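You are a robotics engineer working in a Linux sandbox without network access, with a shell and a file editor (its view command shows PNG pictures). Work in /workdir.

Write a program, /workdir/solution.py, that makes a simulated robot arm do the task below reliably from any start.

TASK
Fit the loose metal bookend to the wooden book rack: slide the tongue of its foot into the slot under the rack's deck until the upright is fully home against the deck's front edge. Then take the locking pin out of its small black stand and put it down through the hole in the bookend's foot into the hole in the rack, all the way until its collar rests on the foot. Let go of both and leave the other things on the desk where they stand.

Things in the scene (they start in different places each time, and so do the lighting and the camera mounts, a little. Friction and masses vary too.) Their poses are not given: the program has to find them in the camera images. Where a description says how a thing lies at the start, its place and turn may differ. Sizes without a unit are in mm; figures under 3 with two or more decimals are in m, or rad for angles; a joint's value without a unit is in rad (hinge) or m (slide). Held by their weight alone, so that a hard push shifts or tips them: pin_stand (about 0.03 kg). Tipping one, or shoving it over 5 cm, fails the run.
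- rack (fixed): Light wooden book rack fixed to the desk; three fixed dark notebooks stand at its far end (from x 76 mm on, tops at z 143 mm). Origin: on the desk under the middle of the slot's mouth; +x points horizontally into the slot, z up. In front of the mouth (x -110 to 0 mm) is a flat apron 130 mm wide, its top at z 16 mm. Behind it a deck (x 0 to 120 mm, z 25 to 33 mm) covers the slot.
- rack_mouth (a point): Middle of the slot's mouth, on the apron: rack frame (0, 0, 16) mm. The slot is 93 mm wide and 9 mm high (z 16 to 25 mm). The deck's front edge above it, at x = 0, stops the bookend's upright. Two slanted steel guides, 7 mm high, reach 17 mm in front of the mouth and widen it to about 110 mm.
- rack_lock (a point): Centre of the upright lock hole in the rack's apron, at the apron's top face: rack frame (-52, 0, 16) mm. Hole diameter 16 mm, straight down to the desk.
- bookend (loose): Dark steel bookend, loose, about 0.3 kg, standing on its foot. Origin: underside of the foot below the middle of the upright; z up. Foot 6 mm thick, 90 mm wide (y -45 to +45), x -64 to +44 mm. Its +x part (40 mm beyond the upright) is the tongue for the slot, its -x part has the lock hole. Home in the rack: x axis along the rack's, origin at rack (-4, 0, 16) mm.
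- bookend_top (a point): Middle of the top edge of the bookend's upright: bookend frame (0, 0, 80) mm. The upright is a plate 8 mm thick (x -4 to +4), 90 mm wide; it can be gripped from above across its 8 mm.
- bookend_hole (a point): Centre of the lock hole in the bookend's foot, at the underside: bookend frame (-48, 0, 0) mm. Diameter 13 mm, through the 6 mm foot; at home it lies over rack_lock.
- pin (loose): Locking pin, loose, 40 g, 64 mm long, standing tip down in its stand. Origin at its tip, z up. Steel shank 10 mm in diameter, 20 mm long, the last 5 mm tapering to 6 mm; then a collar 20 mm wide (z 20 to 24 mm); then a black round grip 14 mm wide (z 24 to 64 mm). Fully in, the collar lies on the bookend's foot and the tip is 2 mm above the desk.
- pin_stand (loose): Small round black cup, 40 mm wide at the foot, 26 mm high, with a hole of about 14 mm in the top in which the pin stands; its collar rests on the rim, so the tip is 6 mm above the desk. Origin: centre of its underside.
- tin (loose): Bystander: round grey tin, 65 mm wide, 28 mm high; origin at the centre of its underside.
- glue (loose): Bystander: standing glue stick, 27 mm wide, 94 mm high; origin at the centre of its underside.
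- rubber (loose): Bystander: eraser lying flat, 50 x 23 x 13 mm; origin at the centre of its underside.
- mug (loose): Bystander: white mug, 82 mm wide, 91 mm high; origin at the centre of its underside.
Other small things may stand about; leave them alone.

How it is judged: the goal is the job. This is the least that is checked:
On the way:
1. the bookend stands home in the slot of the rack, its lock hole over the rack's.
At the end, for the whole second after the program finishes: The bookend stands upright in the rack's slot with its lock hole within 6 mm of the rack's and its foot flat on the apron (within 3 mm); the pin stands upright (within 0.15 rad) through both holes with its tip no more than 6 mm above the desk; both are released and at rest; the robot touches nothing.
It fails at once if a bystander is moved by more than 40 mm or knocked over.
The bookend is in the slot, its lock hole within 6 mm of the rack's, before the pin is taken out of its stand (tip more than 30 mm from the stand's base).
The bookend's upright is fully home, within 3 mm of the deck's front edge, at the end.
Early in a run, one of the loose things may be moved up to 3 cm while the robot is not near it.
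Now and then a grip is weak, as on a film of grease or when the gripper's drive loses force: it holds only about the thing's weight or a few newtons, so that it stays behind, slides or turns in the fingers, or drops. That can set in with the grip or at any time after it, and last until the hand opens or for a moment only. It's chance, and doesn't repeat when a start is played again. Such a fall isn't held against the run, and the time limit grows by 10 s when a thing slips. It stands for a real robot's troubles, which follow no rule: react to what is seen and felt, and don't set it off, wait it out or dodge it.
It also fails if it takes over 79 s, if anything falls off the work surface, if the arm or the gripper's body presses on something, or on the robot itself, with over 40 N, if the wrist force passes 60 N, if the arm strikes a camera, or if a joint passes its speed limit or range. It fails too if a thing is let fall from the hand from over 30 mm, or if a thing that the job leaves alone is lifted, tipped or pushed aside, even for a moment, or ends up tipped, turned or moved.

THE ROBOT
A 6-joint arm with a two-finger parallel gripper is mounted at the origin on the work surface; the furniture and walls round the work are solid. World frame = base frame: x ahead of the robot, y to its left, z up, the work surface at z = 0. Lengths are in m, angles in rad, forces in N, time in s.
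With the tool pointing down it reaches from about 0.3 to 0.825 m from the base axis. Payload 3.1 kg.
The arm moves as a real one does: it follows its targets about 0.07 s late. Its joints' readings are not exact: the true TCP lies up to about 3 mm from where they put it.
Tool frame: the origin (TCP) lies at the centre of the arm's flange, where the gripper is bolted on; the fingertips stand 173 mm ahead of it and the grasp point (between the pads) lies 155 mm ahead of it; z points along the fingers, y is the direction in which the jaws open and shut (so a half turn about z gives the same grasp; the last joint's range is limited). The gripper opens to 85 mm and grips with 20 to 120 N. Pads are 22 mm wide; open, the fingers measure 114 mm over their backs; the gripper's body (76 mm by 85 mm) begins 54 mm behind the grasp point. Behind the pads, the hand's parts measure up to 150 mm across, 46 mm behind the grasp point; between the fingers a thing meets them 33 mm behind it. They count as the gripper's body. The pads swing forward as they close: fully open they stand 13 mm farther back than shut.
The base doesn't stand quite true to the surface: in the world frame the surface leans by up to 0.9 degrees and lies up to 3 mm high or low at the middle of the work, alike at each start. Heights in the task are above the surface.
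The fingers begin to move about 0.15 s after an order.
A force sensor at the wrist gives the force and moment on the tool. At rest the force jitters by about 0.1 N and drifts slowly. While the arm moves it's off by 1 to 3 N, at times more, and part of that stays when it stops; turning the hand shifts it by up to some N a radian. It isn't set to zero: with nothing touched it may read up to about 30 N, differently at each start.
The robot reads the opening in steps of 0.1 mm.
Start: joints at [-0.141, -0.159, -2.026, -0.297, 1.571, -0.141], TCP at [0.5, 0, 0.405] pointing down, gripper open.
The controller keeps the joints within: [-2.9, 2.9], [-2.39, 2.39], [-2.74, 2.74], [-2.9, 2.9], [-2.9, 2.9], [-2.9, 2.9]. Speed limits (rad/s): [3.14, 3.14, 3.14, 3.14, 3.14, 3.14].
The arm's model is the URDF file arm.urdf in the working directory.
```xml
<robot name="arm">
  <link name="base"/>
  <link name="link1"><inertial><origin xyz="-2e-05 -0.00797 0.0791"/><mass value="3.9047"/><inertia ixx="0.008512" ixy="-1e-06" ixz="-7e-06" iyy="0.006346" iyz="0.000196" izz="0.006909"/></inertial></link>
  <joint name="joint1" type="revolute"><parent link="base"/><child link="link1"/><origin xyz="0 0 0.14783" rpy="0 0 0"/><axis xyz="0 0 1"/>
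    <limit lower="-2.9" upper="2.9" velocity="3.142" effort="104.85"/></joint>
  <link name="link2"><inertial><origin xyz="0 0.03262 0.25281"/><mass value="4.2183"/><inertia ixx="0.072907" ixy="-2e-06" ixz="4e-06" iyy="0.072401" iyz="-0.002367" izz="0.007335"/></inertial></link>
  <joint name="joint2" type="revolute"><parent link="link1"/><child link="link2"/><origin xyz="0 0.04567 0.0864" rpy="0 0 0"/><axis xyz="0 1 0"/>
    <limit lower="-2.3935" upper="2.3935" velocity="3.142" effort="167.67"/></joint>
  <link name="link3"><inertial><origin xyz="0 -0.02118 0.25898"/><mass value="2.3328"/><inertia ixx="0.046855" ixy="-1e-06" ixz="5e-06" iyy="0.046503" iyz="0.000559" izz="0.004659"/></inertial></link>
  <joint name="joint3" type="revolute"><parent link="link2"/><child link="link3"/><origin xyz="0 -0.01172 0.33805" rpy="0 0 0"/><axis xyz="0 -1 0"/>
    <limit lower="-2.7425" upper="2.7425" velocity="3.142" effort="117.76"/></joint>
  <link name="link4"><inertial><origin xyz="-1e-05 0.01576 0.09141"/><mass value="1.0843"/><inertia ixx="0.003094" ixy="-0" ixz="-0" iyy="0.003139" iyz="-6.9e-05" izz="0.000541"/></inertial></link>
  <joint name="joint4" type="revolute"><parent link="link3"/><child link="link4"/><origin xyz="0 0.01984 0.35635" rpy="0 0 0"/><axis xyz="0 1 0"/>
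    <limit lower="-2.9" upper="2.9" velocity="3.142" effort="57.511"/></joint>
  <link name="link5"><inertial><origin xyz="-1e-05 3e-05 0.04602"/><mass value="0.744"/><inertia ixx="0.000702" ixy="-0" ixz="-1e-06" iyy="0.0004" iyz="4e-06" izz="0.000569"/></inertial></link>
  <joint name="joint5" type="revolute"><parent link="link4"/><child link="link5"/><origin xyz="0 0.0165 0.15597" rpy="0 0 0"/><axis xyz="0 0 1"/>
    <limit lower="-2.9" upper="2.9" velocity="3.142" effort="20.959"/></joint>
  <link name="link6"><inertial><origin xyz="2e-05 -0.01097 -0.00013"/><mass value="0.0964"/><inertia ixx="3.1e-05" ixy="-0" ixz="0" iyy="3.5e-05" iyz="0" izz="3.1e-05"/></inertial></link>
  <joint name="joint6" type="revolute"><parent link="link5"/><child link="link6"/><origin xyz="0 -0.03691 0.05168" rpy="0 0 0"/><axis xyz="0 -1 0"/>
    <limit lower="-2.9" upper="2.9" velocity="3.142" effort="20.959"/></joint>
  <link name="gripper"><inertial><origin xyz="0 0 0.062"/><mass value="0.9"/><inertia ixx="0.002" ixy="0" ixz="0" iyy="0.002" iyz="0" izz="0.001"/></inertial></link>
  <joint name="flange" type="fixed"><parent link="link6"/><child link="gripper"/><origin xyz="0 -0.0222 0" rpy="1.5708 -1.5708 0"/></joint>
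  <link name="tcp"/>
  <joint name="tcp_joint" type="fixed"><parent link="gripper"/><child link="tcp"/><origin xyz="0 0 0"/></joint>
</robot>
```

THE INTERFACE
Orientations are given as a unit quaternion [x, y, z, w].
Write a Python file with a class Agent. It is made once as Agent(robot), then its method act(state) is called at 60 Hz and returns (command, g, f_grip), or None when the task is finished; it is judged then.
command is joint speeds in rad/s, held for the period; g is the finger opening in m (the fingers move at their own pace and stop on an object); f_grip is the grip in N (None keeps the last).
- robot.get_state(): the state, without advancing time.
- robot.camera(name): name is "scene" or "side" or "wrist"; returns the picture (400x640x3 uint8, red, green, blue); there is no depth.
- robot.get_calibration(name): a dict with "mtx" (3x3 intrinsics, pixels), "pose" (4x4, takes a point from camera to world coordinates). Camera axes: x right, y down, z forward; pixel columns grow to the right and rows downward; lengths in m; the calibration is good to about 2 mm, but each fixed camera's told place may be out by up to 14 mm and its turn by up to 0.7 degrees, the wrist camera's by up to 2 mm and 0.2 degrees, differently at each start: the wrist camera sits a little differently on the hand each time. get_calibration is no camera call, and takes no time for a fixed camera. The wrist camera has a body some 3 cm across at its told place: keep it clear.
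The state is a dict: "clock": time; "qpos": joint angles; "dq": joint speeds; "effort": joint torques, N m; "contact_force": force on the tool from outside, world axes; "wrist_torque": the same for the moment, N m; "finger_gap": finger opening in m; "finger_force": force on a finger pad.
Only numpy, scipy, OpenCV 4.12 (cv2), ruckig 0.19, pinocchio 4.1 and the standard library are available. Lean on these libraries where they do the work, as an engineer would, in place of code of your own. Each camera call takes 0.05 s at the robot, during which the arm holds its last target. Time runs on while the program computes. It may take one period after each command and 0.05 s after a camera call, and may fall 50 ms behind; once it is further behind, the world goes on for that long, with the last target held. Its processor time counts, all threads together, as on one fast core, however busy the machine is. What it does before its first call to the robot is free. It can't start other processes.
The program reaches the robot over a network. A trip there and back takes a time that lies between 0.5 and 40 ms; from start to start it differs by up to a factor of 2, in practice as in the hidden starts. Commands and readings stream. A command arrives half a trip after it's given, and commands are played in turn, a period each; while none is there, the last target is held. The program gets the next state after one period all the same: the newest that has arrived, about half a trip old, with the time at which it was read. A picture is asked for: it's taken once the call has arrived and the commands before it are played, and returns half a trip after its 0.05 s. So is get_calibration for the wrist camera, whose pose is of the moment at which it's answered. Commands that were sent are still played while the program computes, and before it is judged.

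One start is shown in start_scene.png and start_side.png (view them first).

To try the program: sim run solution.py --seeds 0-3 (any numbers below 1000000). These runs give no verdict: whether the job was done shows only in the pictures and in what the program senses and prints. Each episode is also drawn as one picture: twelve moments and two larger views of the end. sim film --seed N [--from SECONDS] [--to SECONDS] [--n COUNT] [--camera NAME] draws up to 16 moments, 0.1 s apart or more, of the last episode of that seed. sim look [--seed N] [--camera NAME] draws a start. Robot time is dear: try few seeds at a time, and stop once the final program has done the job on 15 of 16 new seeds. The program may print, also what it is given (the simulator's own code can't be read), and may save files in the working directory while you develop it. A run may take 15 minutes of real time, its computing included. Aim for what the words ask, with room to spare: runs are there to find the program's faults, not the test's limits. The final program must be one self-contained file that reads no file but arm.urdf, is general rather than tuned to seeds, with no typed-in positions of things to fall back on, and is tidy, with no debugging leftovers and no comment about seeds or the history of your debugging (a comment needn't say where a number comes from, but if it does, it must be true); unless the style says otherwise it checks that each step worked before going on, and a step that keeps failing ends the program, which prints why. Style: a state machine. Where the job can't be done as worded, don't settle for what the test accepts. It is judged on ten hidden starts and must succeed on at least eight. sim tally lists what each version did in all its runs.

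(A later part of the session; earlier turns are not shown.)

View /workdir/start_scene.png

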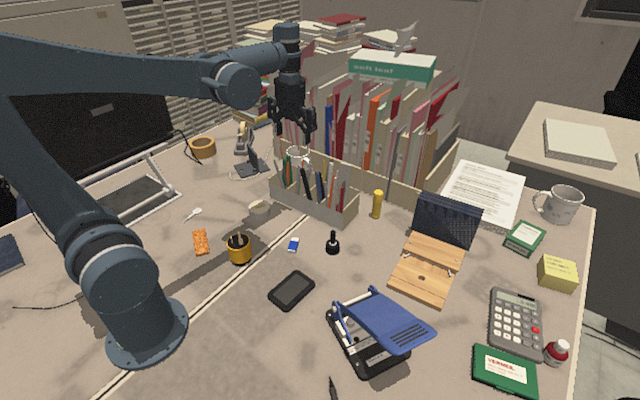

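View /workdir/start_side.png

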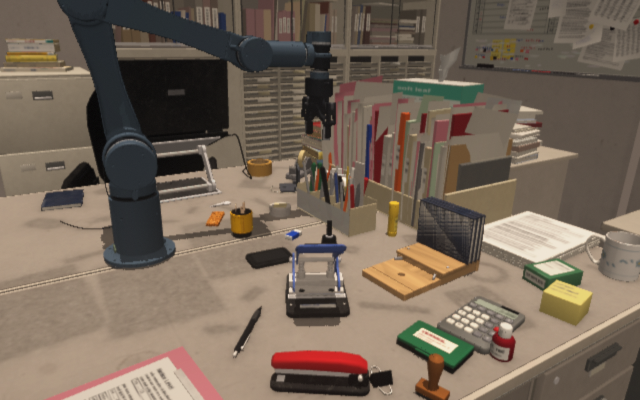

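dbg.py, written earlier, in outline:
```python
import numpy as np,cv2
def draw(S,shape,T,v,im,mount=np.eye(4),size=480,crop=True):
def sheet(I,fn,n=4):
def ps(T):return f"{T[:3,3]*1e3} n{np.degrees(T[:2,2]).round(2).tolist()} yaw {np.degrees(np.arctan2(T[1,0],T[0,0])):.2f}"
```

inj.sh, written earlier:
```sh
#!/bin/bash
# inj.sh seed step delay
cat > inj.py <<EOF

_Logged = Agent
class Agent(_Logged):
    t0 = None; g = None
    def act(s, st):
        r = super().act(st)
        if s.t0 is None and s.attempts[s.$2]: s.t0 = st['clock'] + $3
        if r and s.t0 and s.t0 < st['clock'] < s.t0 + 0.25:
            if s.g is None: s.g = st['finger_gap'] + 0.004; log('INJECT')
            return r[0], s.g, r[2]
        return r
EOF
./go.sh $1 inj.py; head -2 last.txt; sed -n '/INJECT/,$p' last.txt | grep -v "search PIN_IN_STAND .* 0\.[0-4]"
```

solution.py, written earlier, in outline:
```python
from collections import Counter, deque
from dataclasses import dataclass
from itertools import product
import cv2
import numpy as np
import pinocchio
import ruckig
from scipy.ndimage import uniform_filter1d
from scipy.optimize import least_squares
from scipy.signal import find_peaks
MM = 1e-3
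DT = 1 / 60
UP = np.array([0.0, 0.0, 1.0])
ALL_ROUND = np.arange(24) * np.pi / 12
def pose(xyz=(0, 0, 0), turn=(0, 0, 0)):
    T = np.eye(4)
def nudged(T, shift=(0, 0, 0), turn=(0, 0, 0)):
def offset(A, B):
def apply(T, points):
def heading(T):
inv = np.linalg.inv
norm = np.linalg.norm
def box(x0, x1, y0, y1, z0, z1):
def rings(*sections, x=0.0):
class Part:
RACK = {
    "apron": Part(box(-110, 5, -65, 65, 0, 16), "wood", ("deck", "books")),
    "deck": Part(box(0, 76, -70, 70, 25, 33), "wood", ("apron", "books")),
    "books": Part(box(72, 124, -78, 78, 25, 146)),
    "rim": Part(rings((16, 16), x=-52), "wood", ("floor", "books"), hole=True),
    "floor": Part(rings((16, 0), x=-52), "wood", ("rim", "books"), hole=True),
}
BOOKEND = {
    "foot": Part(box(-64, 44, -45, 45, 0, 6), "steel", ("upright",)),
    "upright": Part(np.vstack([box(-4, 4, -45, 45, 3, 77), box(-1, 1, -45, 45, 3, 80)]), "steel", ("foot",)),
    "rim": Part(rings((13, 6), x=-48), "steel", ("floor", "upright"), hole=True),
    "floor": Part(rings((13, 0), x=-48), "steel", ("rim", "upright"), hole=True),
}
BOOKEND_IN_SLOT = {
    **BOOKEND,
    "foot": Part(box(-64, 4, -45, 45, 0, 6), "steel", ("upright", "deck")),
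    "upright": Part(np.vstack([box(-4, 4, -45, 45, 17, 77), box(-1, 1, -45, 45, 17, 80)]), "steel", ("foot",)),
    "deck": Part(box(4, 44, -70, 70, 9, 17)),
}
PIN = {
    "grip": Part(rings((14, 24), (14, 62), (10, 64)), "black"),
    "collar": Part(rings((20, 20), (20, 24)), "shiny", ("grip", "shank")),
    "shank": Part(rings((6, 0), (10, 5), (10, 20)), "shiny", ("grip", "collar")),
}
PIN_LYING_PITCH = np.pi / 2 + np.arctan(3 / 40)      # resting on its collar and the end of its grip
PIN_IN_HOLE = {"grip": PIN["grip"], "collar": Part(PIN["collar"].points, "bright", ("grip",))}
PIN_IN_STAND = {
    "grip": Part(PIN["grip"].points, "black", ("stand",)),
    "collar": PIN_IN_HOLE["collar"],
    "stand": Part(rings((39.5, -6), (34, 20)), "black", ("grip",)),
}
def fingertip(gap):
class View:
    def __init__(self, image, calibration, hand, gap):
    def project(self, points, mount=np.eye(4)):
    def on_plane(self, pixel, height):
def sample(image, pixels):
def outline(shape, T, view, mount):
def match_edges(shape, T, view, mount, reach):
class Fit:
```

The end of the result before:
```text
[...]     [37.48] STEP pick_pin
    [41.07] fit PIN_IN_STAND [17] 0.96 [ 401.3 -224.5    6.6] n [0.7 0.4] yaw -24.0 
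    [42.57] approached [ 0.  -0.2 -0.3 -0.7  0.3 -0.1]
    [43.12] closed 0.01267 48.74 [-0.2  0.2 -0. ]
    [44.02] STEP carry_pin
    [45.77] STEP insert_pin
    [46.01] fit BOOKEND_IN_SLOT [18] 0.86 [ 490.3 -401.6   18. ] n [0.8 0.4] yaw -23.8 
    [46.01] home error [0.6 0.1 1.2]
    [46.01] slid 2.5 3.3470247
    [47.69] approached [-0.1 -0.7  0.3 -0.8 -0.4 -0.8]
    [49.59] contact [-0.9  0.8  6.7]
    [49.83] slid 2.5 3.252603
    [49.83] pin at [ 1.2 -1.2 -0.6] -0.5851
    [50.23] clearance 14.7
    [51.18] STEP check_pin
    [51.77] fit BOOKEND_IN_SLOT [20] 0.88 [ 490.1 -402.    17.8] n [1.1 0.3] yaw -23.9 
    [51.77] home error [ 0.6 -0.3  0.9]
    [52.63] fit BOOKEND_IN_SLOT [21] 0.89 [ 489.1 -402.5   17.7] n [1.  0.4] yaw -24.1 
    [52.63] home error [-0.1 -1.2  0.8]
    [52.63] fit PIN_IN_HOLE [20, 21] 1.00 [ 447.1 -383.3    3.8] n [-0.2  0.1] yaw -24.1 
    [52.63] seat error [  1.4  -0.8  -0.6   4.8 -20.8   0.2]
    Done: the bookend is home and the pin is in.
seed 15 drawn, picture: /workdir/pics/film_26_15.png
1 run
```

```bash
cd /workdir; python dbg.py t 15 30.5 32.4 5; ./inj.sh 16 carry_pin 1.0
```

```text
30.52 [ 436.5 -377.2   85. ] [ 0.5  0.4  0.7 -0.2 -0.4  1.1] [ 0.2 -0.1  0.8] [ 0.3  0.2 -0. ] 6.9 92
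30.60 [ 436.5 -377.1   84.9] [ 0.4  0.4  0.5 -0.1 -0.3  1.1] [ 0.1 -0.1  0.6] [0.1 0.1 0.2] 6.9 92
30.68 [ 436.5 -377.1   84.7] [ 0.4  0.4  0.4 -0.1 -0.3  1.1] [ 0.  -0.2  0.5] [0.1 0.1 0. ] 6.9 92
30.77 [ 436.5 -377.2   84.6] [ 0.4  0.4  0.3 -0.1 -0.2  1.1] [-0.1 -0.3  0.5] [0.2 0.2 0.1] 6.9 92
30.85 [ 436.5 -377.2   84.6] [ 0.5  0.4  0.3 -0.1 -0.2  1.1] [-0.2 -0.4  0.4] [0.2 0.3 0. ] 6.9 92
30.93 [ 436.6 -377.2   84.5] [ 0.5  0.4  0.2 -0.1 -0.2  1.1] [-0.3 -0.4  0.4] [0.2 0.2 0. ] 6.9 92
31.02 [ 436.6 -377.2   84.5] [ 0.5  0.4  0.2 -0.1 -0.2  1.1] [-0.3 -0.5  0.3] [0.2 0.3 0. ] 6.9 92
31.10 [ 436.5 -377.1   84.5] [ 0.4  0.4  0.2 -0.1 -0.2  1.1] [-0.3 -0.5  0.3] [0.6 0.1 0.3] 6.9 92
31.18 [ 436.3 -376.9   84.1] [0.2 0.6 0.  0.6 0.4 1.1] [-0.4 -0.6  0.3] [-0.3  0.2 -0.2] 6.9 92
31.27 [ 436.4 -377.1   84.2] [ 0.3  0.5  1.  -0.1 -0.3  1. ] [-0.4 -0.7  0.4] [0.4 0.3 1.3] 7.6 26
31.35 [ 436.4 -377.8   84.2] [ 0.3 -0.3 -0.  -1.5 -1.4  0.3] [-0.5 -0.7  0.4] [-0.1  0.9  5.6] 7.6 24
31.43 [ 436.3 -378.    84.1] [-0.7 -0.1 -0.2 -1.5 -1.5 -0.2] [-0.5 -0.6  0.4] [0.5 0.8 4.5] 7.6 24
31.52 [ 436.2 -378.    84.1] [-2.9  0.9 -0.1 -1.4 -1.4 -0.3] [-0.5 -0.5  0.4] [0.8 0.1 5.6] 7.6 24
31.60 [ 436.6 -378.5   83. ] [-4.9  1.4 -1.2  1.5  1.8 -0.5] [-0.3 -0.5  0.6] [-1.   0.9  4.9] 7.6 24
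31.68 [ 438.4 -380.1   82.9] [-5.3  0.8 -1.2  2.4  2.4 -2.7] [ 0.1 -0.4  0.8] [-0.4  0.4  2.5] 7.6 24
31.77 [ 440.9 -381.9   83.3] [-5.1  0.1 -0.8  2.   2.  -4. ] [ 0.5 -0.2  1.1] [ 0.4 -0.2  0.7] 6.8 91
31.85 [ 443.9 -382.4   83.1] [-4.5  0.6 -1.   2.3  2.3 -2.9] [0.9 0.  1.3] [ 0.  -0.2  0.1] 6.8 91
31.93 [ 447.1 -383.    83.6] [-3.5  1.  -0.5  1.5  1.2 -1.5] [1.  0.1 1.4] [ 0.  -0.1  0.2] 6.8 91
32.02 [ 450.2 -383.7   84.2] [-2.6  1.3  0.2  0.5  0.  -0.3] [1.  0.2 1.5] [-0.3  0.1 -0. ] 6.8 91
32.10 [ 452.8 -384.7   84.6] [-2.3  1.3  0.5 -0.6 -0.1  0.3] [0.8 0.2 1.4] [0.  0.1 0.1] 6.8 91
32.18 [ 455.2 -385.6   84.7] [-2.2  1.5  0.6 -0.8 -0.3  0.6] [0.6 0.2 1.3] [-0.1 -0.1  0. ] 6.8 91
32.27 [ 457.4 -386.6   84.6] [-2.3  1.5  0.6 -0.9 -0.4  0.7] [0.4 0.2 1.1] [ 0.1 -0.3  0.1] 6.8 91
32.35 [ 459.6 -387.6   84.6] [-2.4  1.5  0.6 -0.8 -0.4  0.6] [0.2 0.2 1. ] [-0.  -0.1 -0.2] 6.8 91
seed 16: stopped at 79.00 s: out of time (79.0 s, 14.05 s of it while the program computed)
  peaks (forces smoothed over 0.04 s; joint_speed as a share of its limit): {'wrist_N': 20.71, 'joint_speed': 0.7}
    [31.02] INJECT
    [31.88] STEP insert_pin
    32.1 s: insert_pin failed: the pin slipped out of the fingers
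    [32.09] STEP back_away
    [33.52] STEP find_pin
    [34.43] fit PIN_IN_HOLE [13] 0.15 [ 435.7 -401.8    4.6] n [1.1 0.5] yaw -12.7 
    [34.43] fallen PIN [13] 0.50 [ 500.5 -405.5   14.4] n [-13.9 -55.4] yaw 75.0 
    [36.73] search PIN_IN_STAND [14] 0.50 [ 506.4 -220.9    6. ] n [0. 0.] yaw -3.5 
    [36.73] search PIN_IN_STAND [14] 0.50 [ 506.3 -220.9    6. ] n [0. 0.] yaw -5.6 
    [36.73] fit PIN_IN_HOLE [14] 0.28 [ 431.2 -406.7    5. ] n [1.1 0.4] yaw -12.7 
    [36.73] fallen PIN [14] 0.50 [554.8  18.   14.9] n [-16.4 -54.7] yaw 75.0 
    [38.33] search PIN_IN_STAND [15] 0.50 [ 506.9 -220.2    6.2] n [-0.  0.] yaw 2.9 
    [38.33] search PIN_IN_STAND [15] 0.50 [ 506.9 -220.2    6.2] n [-0.  0.] yaw 2.9 
    [38.33] search PIN_IN_STAND [15] 0.50 [ 506.9 -220.1    6.1] n [-0.  0.] yaw 5.3 
    [38.33] fit PIN_IN_HOLE [15] 0.26 [ 433.2 -406.6    4.8] n [1.1 0.4] yaw -12.7 
    [38.33] fallen PIN [15] 0.43 [435.5 -54.7  13.7] n [-55.4 -13.9] yaw 15.0 
    [40.32] fit PIN_IN_HOLE [16] 0.00 [ 433.  -403.     4.6] n [1.1 0.4] yaw -12.7 
    [40.32] fallen PIN [16] 0.42 [577.   97.3  12.4] n [-48.2 -30.6] yaw 30.0 
    [42.07] search PIN_IN_STAND None
    [42.07] fit PIN_IN_HOLE [17] 0.00 [ 433.  -403.     4.6] n [1.1 0.4] yaw -12.7 
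    [42.07] fallen PIN [17] 0.38 [333.2 483.3  14.6] n [17.4 54.4] yaw -105.0 
    [44.01] fit PIN_IN_HOLE [18] 0.00 [ 433.  -403.     4.6] n [1.1 0.4] yaw -12.7 
    [44.01] fallen PIN [18] 0.51 [525.   12.4  14.1] n [25.9 50.9] yaw -120.0 
    44.0 s: find_pin failed: the pin is nowhere to be seen
    [44.01] STEP back_away
    [44.01] STEP find_pin
    [46.66] fit PIN_IN_HOLE [19] 0.24 [ 431.6 -406.2    4.9] n [1.1 0.4] yaw -12.7 
    [46.66] fallen PIN [19] 0.35 [ 568.4 -128.3   14. ] n [ 4.2 57. ] yaw -90.0 
    [48.79] search PIN_IN_STAND [20] 0.50 [ 506.  -221.3    6. ] n [0. 0.] yaw -2.9 
    [48.79] search PIN_IN_STAND [20] 0.50 [ 506.  -221.3    6. ] n [0. 0.] yaw -2.8 
    [48.79] fit PIN_IN_HOLE [20] 0.12 [ 431.4 -404.8    4.8] n [1.1 0.4] yaw -12.7 
    [48.79] fallen PIN [20] 0.43 [555.3 -83.3  14.4] n [14.2 55.3] yaw -105.0 
    [50.49] search PIN_IN_STAND [21] 0.50 [ 507.3 -219.7    6. ] n [-0.  0.] yaw 2.2 
    [50.49] search PIN_IN_STAND [21] 0.50 [ 507.3 -219.7    6. ] n [-0.  0.] yaw 2.3 
    [50.49] search PIN_IN_STAND [21] 0.50 [ 507.2 -219.8    6.1] n [-0.  0.] yaw 2.7 
    [50.49] fit PIN_IN_HOLE [21] 0.26 [ 433.1 -406.4    4.8] n [1.1 0.4] yaw -12.7 
    [50.49] fallen PIN [21] 0.42 [ 487.7 -426.9   15.2] n [-13.9 -55.4] yaw 75.0 
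    [52.67] fit PIN_IN_HOLE [22] 0.00 [ 433.  -403.     4.6] n [1.1 0.4] yaw -12.7 
    [52.67] fallen PIN [22] 0.44 [577.1 103.   15.1] n [-41.8 -39. ] yaw 45.0 
    [54.30] search PIN_IN_STAND None
    [54.30] fit PIN_IN_HOLE [23] 0.00 [ 433.  -403.     4.6] n [1.1 0.4] yaw -12.7 
    [54.30] fallen PIN [23] 0.42 [247.5 -14.5  13.1] n [-34.  -45.9] yaw 59.7 
    [56.08] fit PIN_IN_HOLE [24] 0.00 [ 433.  -403.     4.6] n [1.1 0.4] yaw -12.7 
    [56.08] fallen PIN [24] 0.51 [524.3  10.8  14.8] n [25.8 51. ] yaw -120.0 
    56.1 s: find_pin failed: the pin is nowhere to be seen
    [56.08] STEP back_away
    [56.08] STEP find_pin
    [58.68] fit PIN_IN_HOLE [25] 0.26 [ 431.6 -406.2    4.9] n [1.1 0.4] yaw -12.7 
    [58.68] fallen PIN [25] 0.37 [ 568.4 -128.9   14.4] n [ 4.3 57. ] yaw -90.0 
    [60.78] search PIN_IN_STAND [26] 0.50 [ 506.  -221.3    6. ] n [0. 0.] yaw -3.1 
    [60.78] search PIN_IN_STAND [26] 0.50 [ 506.  -221.3    6. ] n [0. 0.] yaw -3.0 
    [60.78] fit PIN_IN_HOLE [26] 0.32 [ 430.4 -406.6    5. ] n [1.1 0.4] yaw -12.7 
    [60.78] fallen PIN [26] 0.47 [ 549.5 -150.1   12.6] n [-46.5  33.2] yaw -30.0 
    [62.55] search PIN_IN_STAND [27] 0.50 [ 507.3 -219.7    6. ] n [-0.  0.] yaw 4.0 
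    [62.55] search PIN_IN_STAND [27] 0.50 [ 507.2 -219.7    6.1] n [-0.  0.] yaw 3.0 
    [62.55] search PIN_IN_STAND [27] 0.50 [ 507.2 -219.7    6.1] n [-0.  0.] yaw 5.1 
    [62.55] fit PIN_IN_HOLE [27] 0.26 [ 433.1 -406.5    4.8] n [1.1 0.4] yaw -12.7 
    [62.55] fallen PIN [27] 0.51 [ 468.6 -456.3   12.1] n [-55.3  14.2] yaw -15.0 
    [64.73] fit PIN_IN_HOLE [28] 0.00 [ 433.  -403.     4.6] n [1.1 0.4] yaw -12.7 
    [64.73] fallen PIN [28] 0.44 [577.2 103.   14.7] n [-41.9 -38.9] yaw 45.0 
    [66.57] search PIN_IN_STAND None
    [66.57] fit PIN_IN_HOLE [29] 0.00 [ 433.  -403.     4.6] n [1.1 0.4] yaw -12.7 
    [66.57] fallen PIN [29] 0.41 [246.7 -13.4  13. ] n [-32.8 -46.7] yaw 59.7 
    [68.51] fit PIN_IN_HOLE [30] 0.00 [ 433.  -403.     4.6] n [1.1 0.4] yaw -12.7 
    [68.51] fallen PIN [30] 0.49 [523.1   8.   14.6] n [25.6 51.1] yaw -120.0 
    68.5 s: find_pin failed: the pin is nowhere to be seen
    [68.51] STEP back_away
    [68.51] STEP find_pin
    [71.22] fit PIN_IN_HOLE [31] 0.24 [ 431.5 -406.1    4.9] n [1.1 0.4] yaw -12.7 
    [71.22] fallen PIN [31] 0.36 [ 568.5 -128.6   14.2] n [ 4.1 57. ] yaw -90.0 
    [72.97] search PIN_IN_STAND [32] 0.50 [ 505.3 -221.9    6. ] n [0. 0.] yaw -4.2 
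    [72.97] search PIN_IN_STAND [32] 0.50 [ 505.3 -221.9    6. ] n [0. 0.] yaw -6.1 
    [72.97] fit PIN_IN_HOLE [32] 0.10 [ 433.  -403.3    4.6] n [1.1 0.4] yaw -12.7 
    [72.97] fallen PIN [32] 0.51 [502.3 -21.7  15.2] n [-21.2  53.1] yaw -75.1 
    [74.58] search PIN_IN_STAND [33] 0.50 [ 507.2 -219.8    6.2] n [-0.  0.] yaw 3.3 
    [74.58] search PIN_IN_STAND [33] 0.50 [ 507.2 -219.8    6.2] n [-0.  0.] yaw 3.4 
    [74.58] search PIN_IN_STAND [33] 0.50 [ 507.2 -219.8    6.2] n [-0.  0.] yaw 3.4 
    [74.58] fit PIN_IN_HOLE [33] 0.22 [ 433.  -406.3    4.8] n [1.1 0.4] yaw -12.7 
    [74.58] fallen PIN [33] 0.50 [ 468.5 -456.4   12. ] n [-55.3  14.2] yaw -15.0 
    [76.76] fit PIN_IN_HOLE [34] 0.00 [ 433.  -403.     4.6] n [1.1 0.4] yaw -12.7 
    [76.76] fallen PIN [34] 0.41 [ 530.  -117.2   14.6] n [ -7.8 -56.6] yaw 90.0 
    [78.55] search PIN_IN_STAND None
    [78.55] fit PIN_IN_HOLE [35] 0.00 [ 433.  -403.     4.6] n [1.1 0.4] yaw -12.7 
    [78.55] fallen PIN [35] 0.39 [332.  482.4  14.4] n [21.  53.2] yaw -120.1 
seed 16 drawn, picture: /workdir/pics/film_27_16.png
1 run
```

```bash
cd /workdir; python dbg.py v 16 13 14 15 19; sim film --seed 16 --from 31 --to 33 --n 12
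```

View /workdir/z.png

```text
picture: /workdir/pics/part_0_16.png
```

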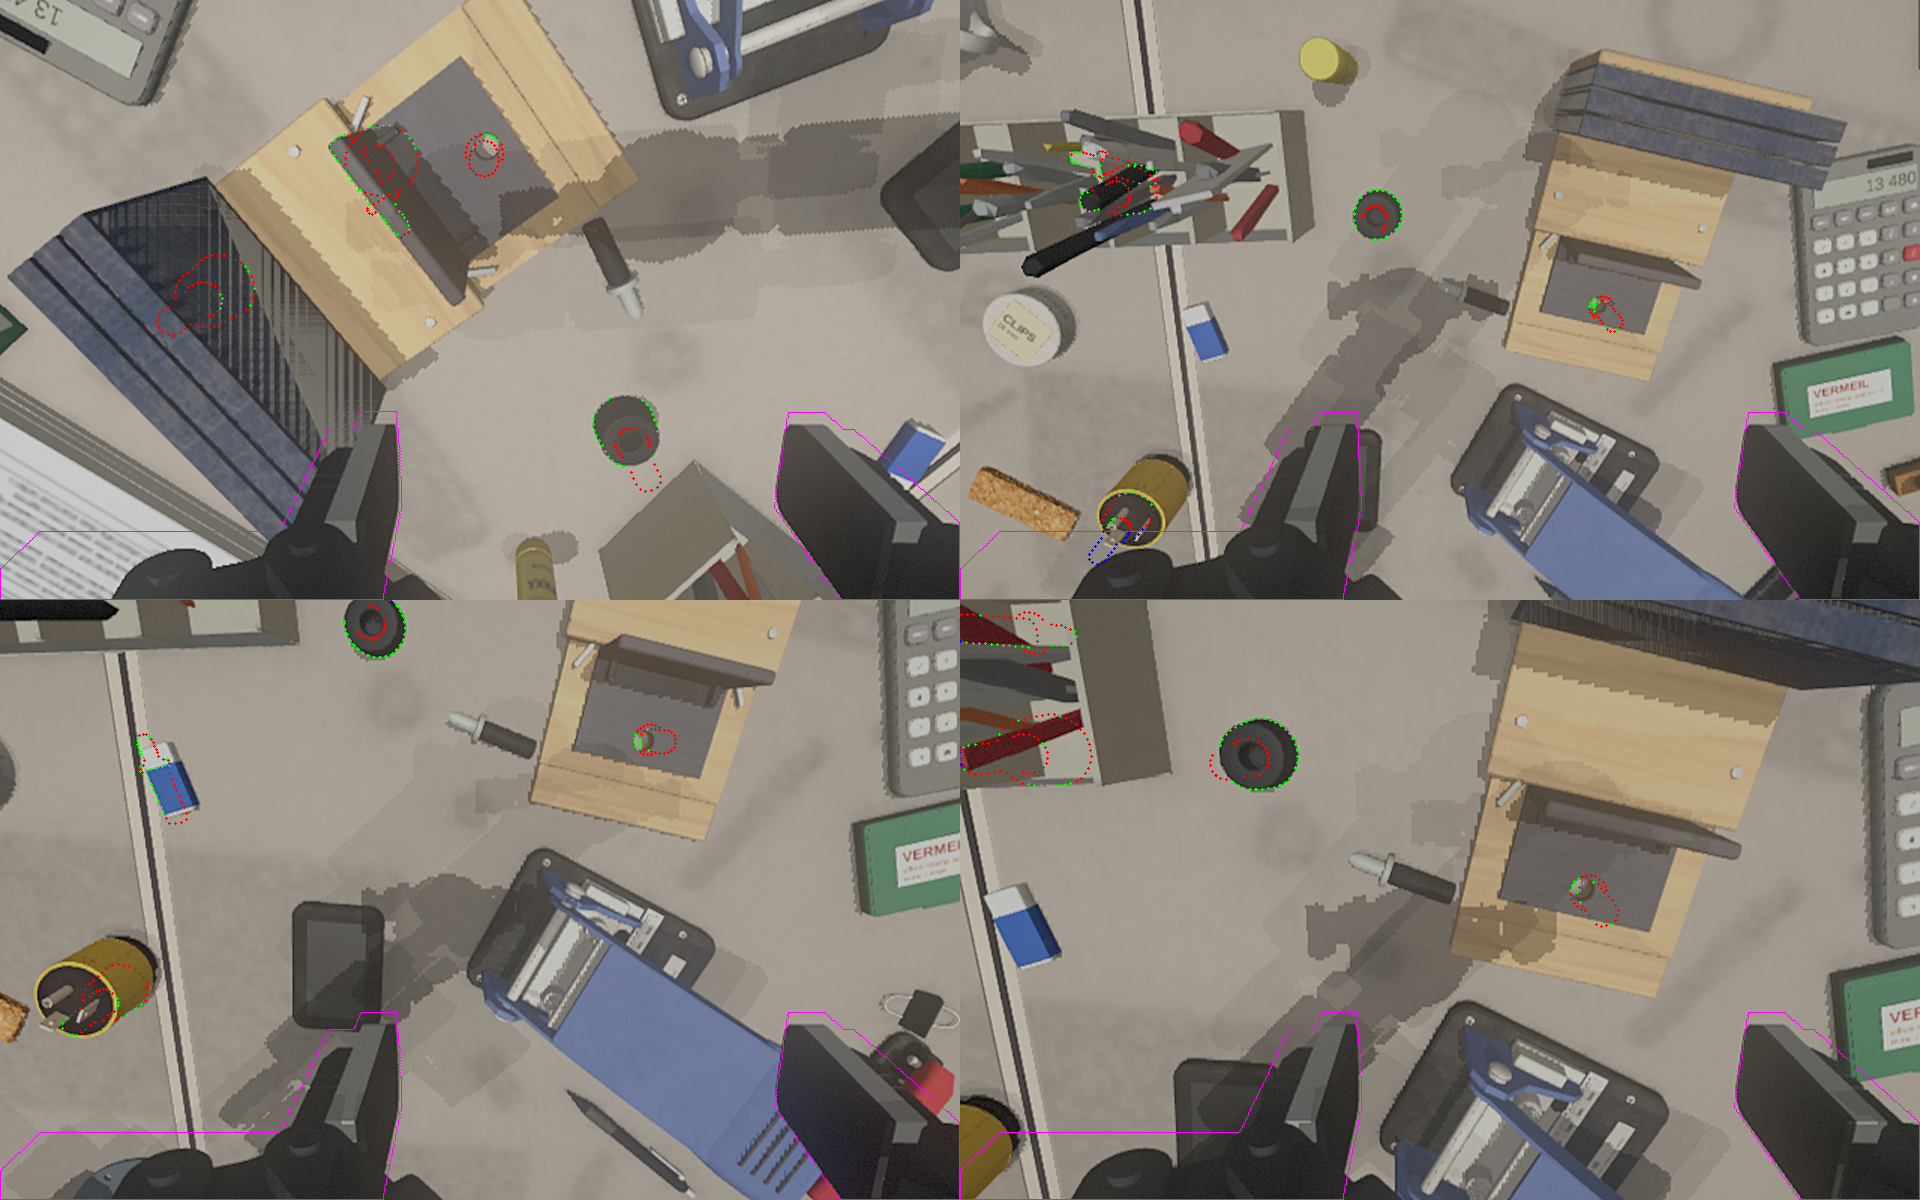

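```bash
cd /workdir; cat > t12.py <<'E'
from dbg import *;import solution as S;from solution import *;import time
R=load(16);I=[]
f0=S.fit
def f(*a):
    r=f0(*a);print('  ',a[2][:3,3]*1e3,a[2][:3,2],round(r.score,2));return r
S.fit=f
for i in (13,14,19):
    v=View(*R['views'][i]);t=time.process_time();r=search_fallen_pin(v);print(i,time.process_time()-t)
    I+=[cv2.applyColorMap(np.clip(v.cues[c]*25+128,0,255).astype(np.uint8),cv2.COLORMAP_TURBO) for c in ('black','shiny','steel')]
sheet(I,'z.png',3)
E
python t12.py
```

View /workdir/z.png

```text
   [ 509.9 -109.2   14.4] [ 1.   0.3 -0.1] 0.39
   [ 500.9 -406.1   14.4] [-0.3 -1.  -0.1] 0.5
   [ 469.5 -452.7   14.4] [-1.   0.3 -0.1] 0.45
   [ 505.6 -406.3   14.4] [-0.5 -0.9 -0.1] 0.3
   [ 260.1 -307.8   14.4] [ 0.7 -0.7 -0.1] 0.4
   [ 437.2 -339.8   14.4] [ 0.   1.  -0.1] 0.2
13 0.924354299
   [ 525.  -124.6   14.4] [-0.3  1.  -0.1] 0.38
   [ 522.2 -151.4   14.4] [-0.5  0.9 -0.1] 0.35
   [497.8 -90.1  14.4] [ 0.5 -0.9 -0.1] 0.24
   [ 554.9 -150.2   14.4] [-0.9  0.5 -0.1] 0.47
   [520.9 -89.2  14.4] [ 1.   0.  -0.1] 0.39
   [553.5  21.1  14.4] [-0.3 -1.  -0.1] 0.5
14 0.7870972790000001
   [ 571.  -131.    14.4] [ 0.   1.  -0.1] 0.35
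   [520.  -59.6  14.4] [-0.  -1.  -0.1] 0.31
   [522.1 -89.3  14.4] [ 1.   0.3 -0.1] 0.14
   [529.6 -65.3  14.4] [ 1.  -0.3 -0.1] 0.14
   [ 535.9 -117.7   14.4] [-0.5  0.9 -0.1] 0.26
   [524.  -76.6  14.4] [ 1.   0.  -0.1] 0.15
19 0.8254020420000003
```

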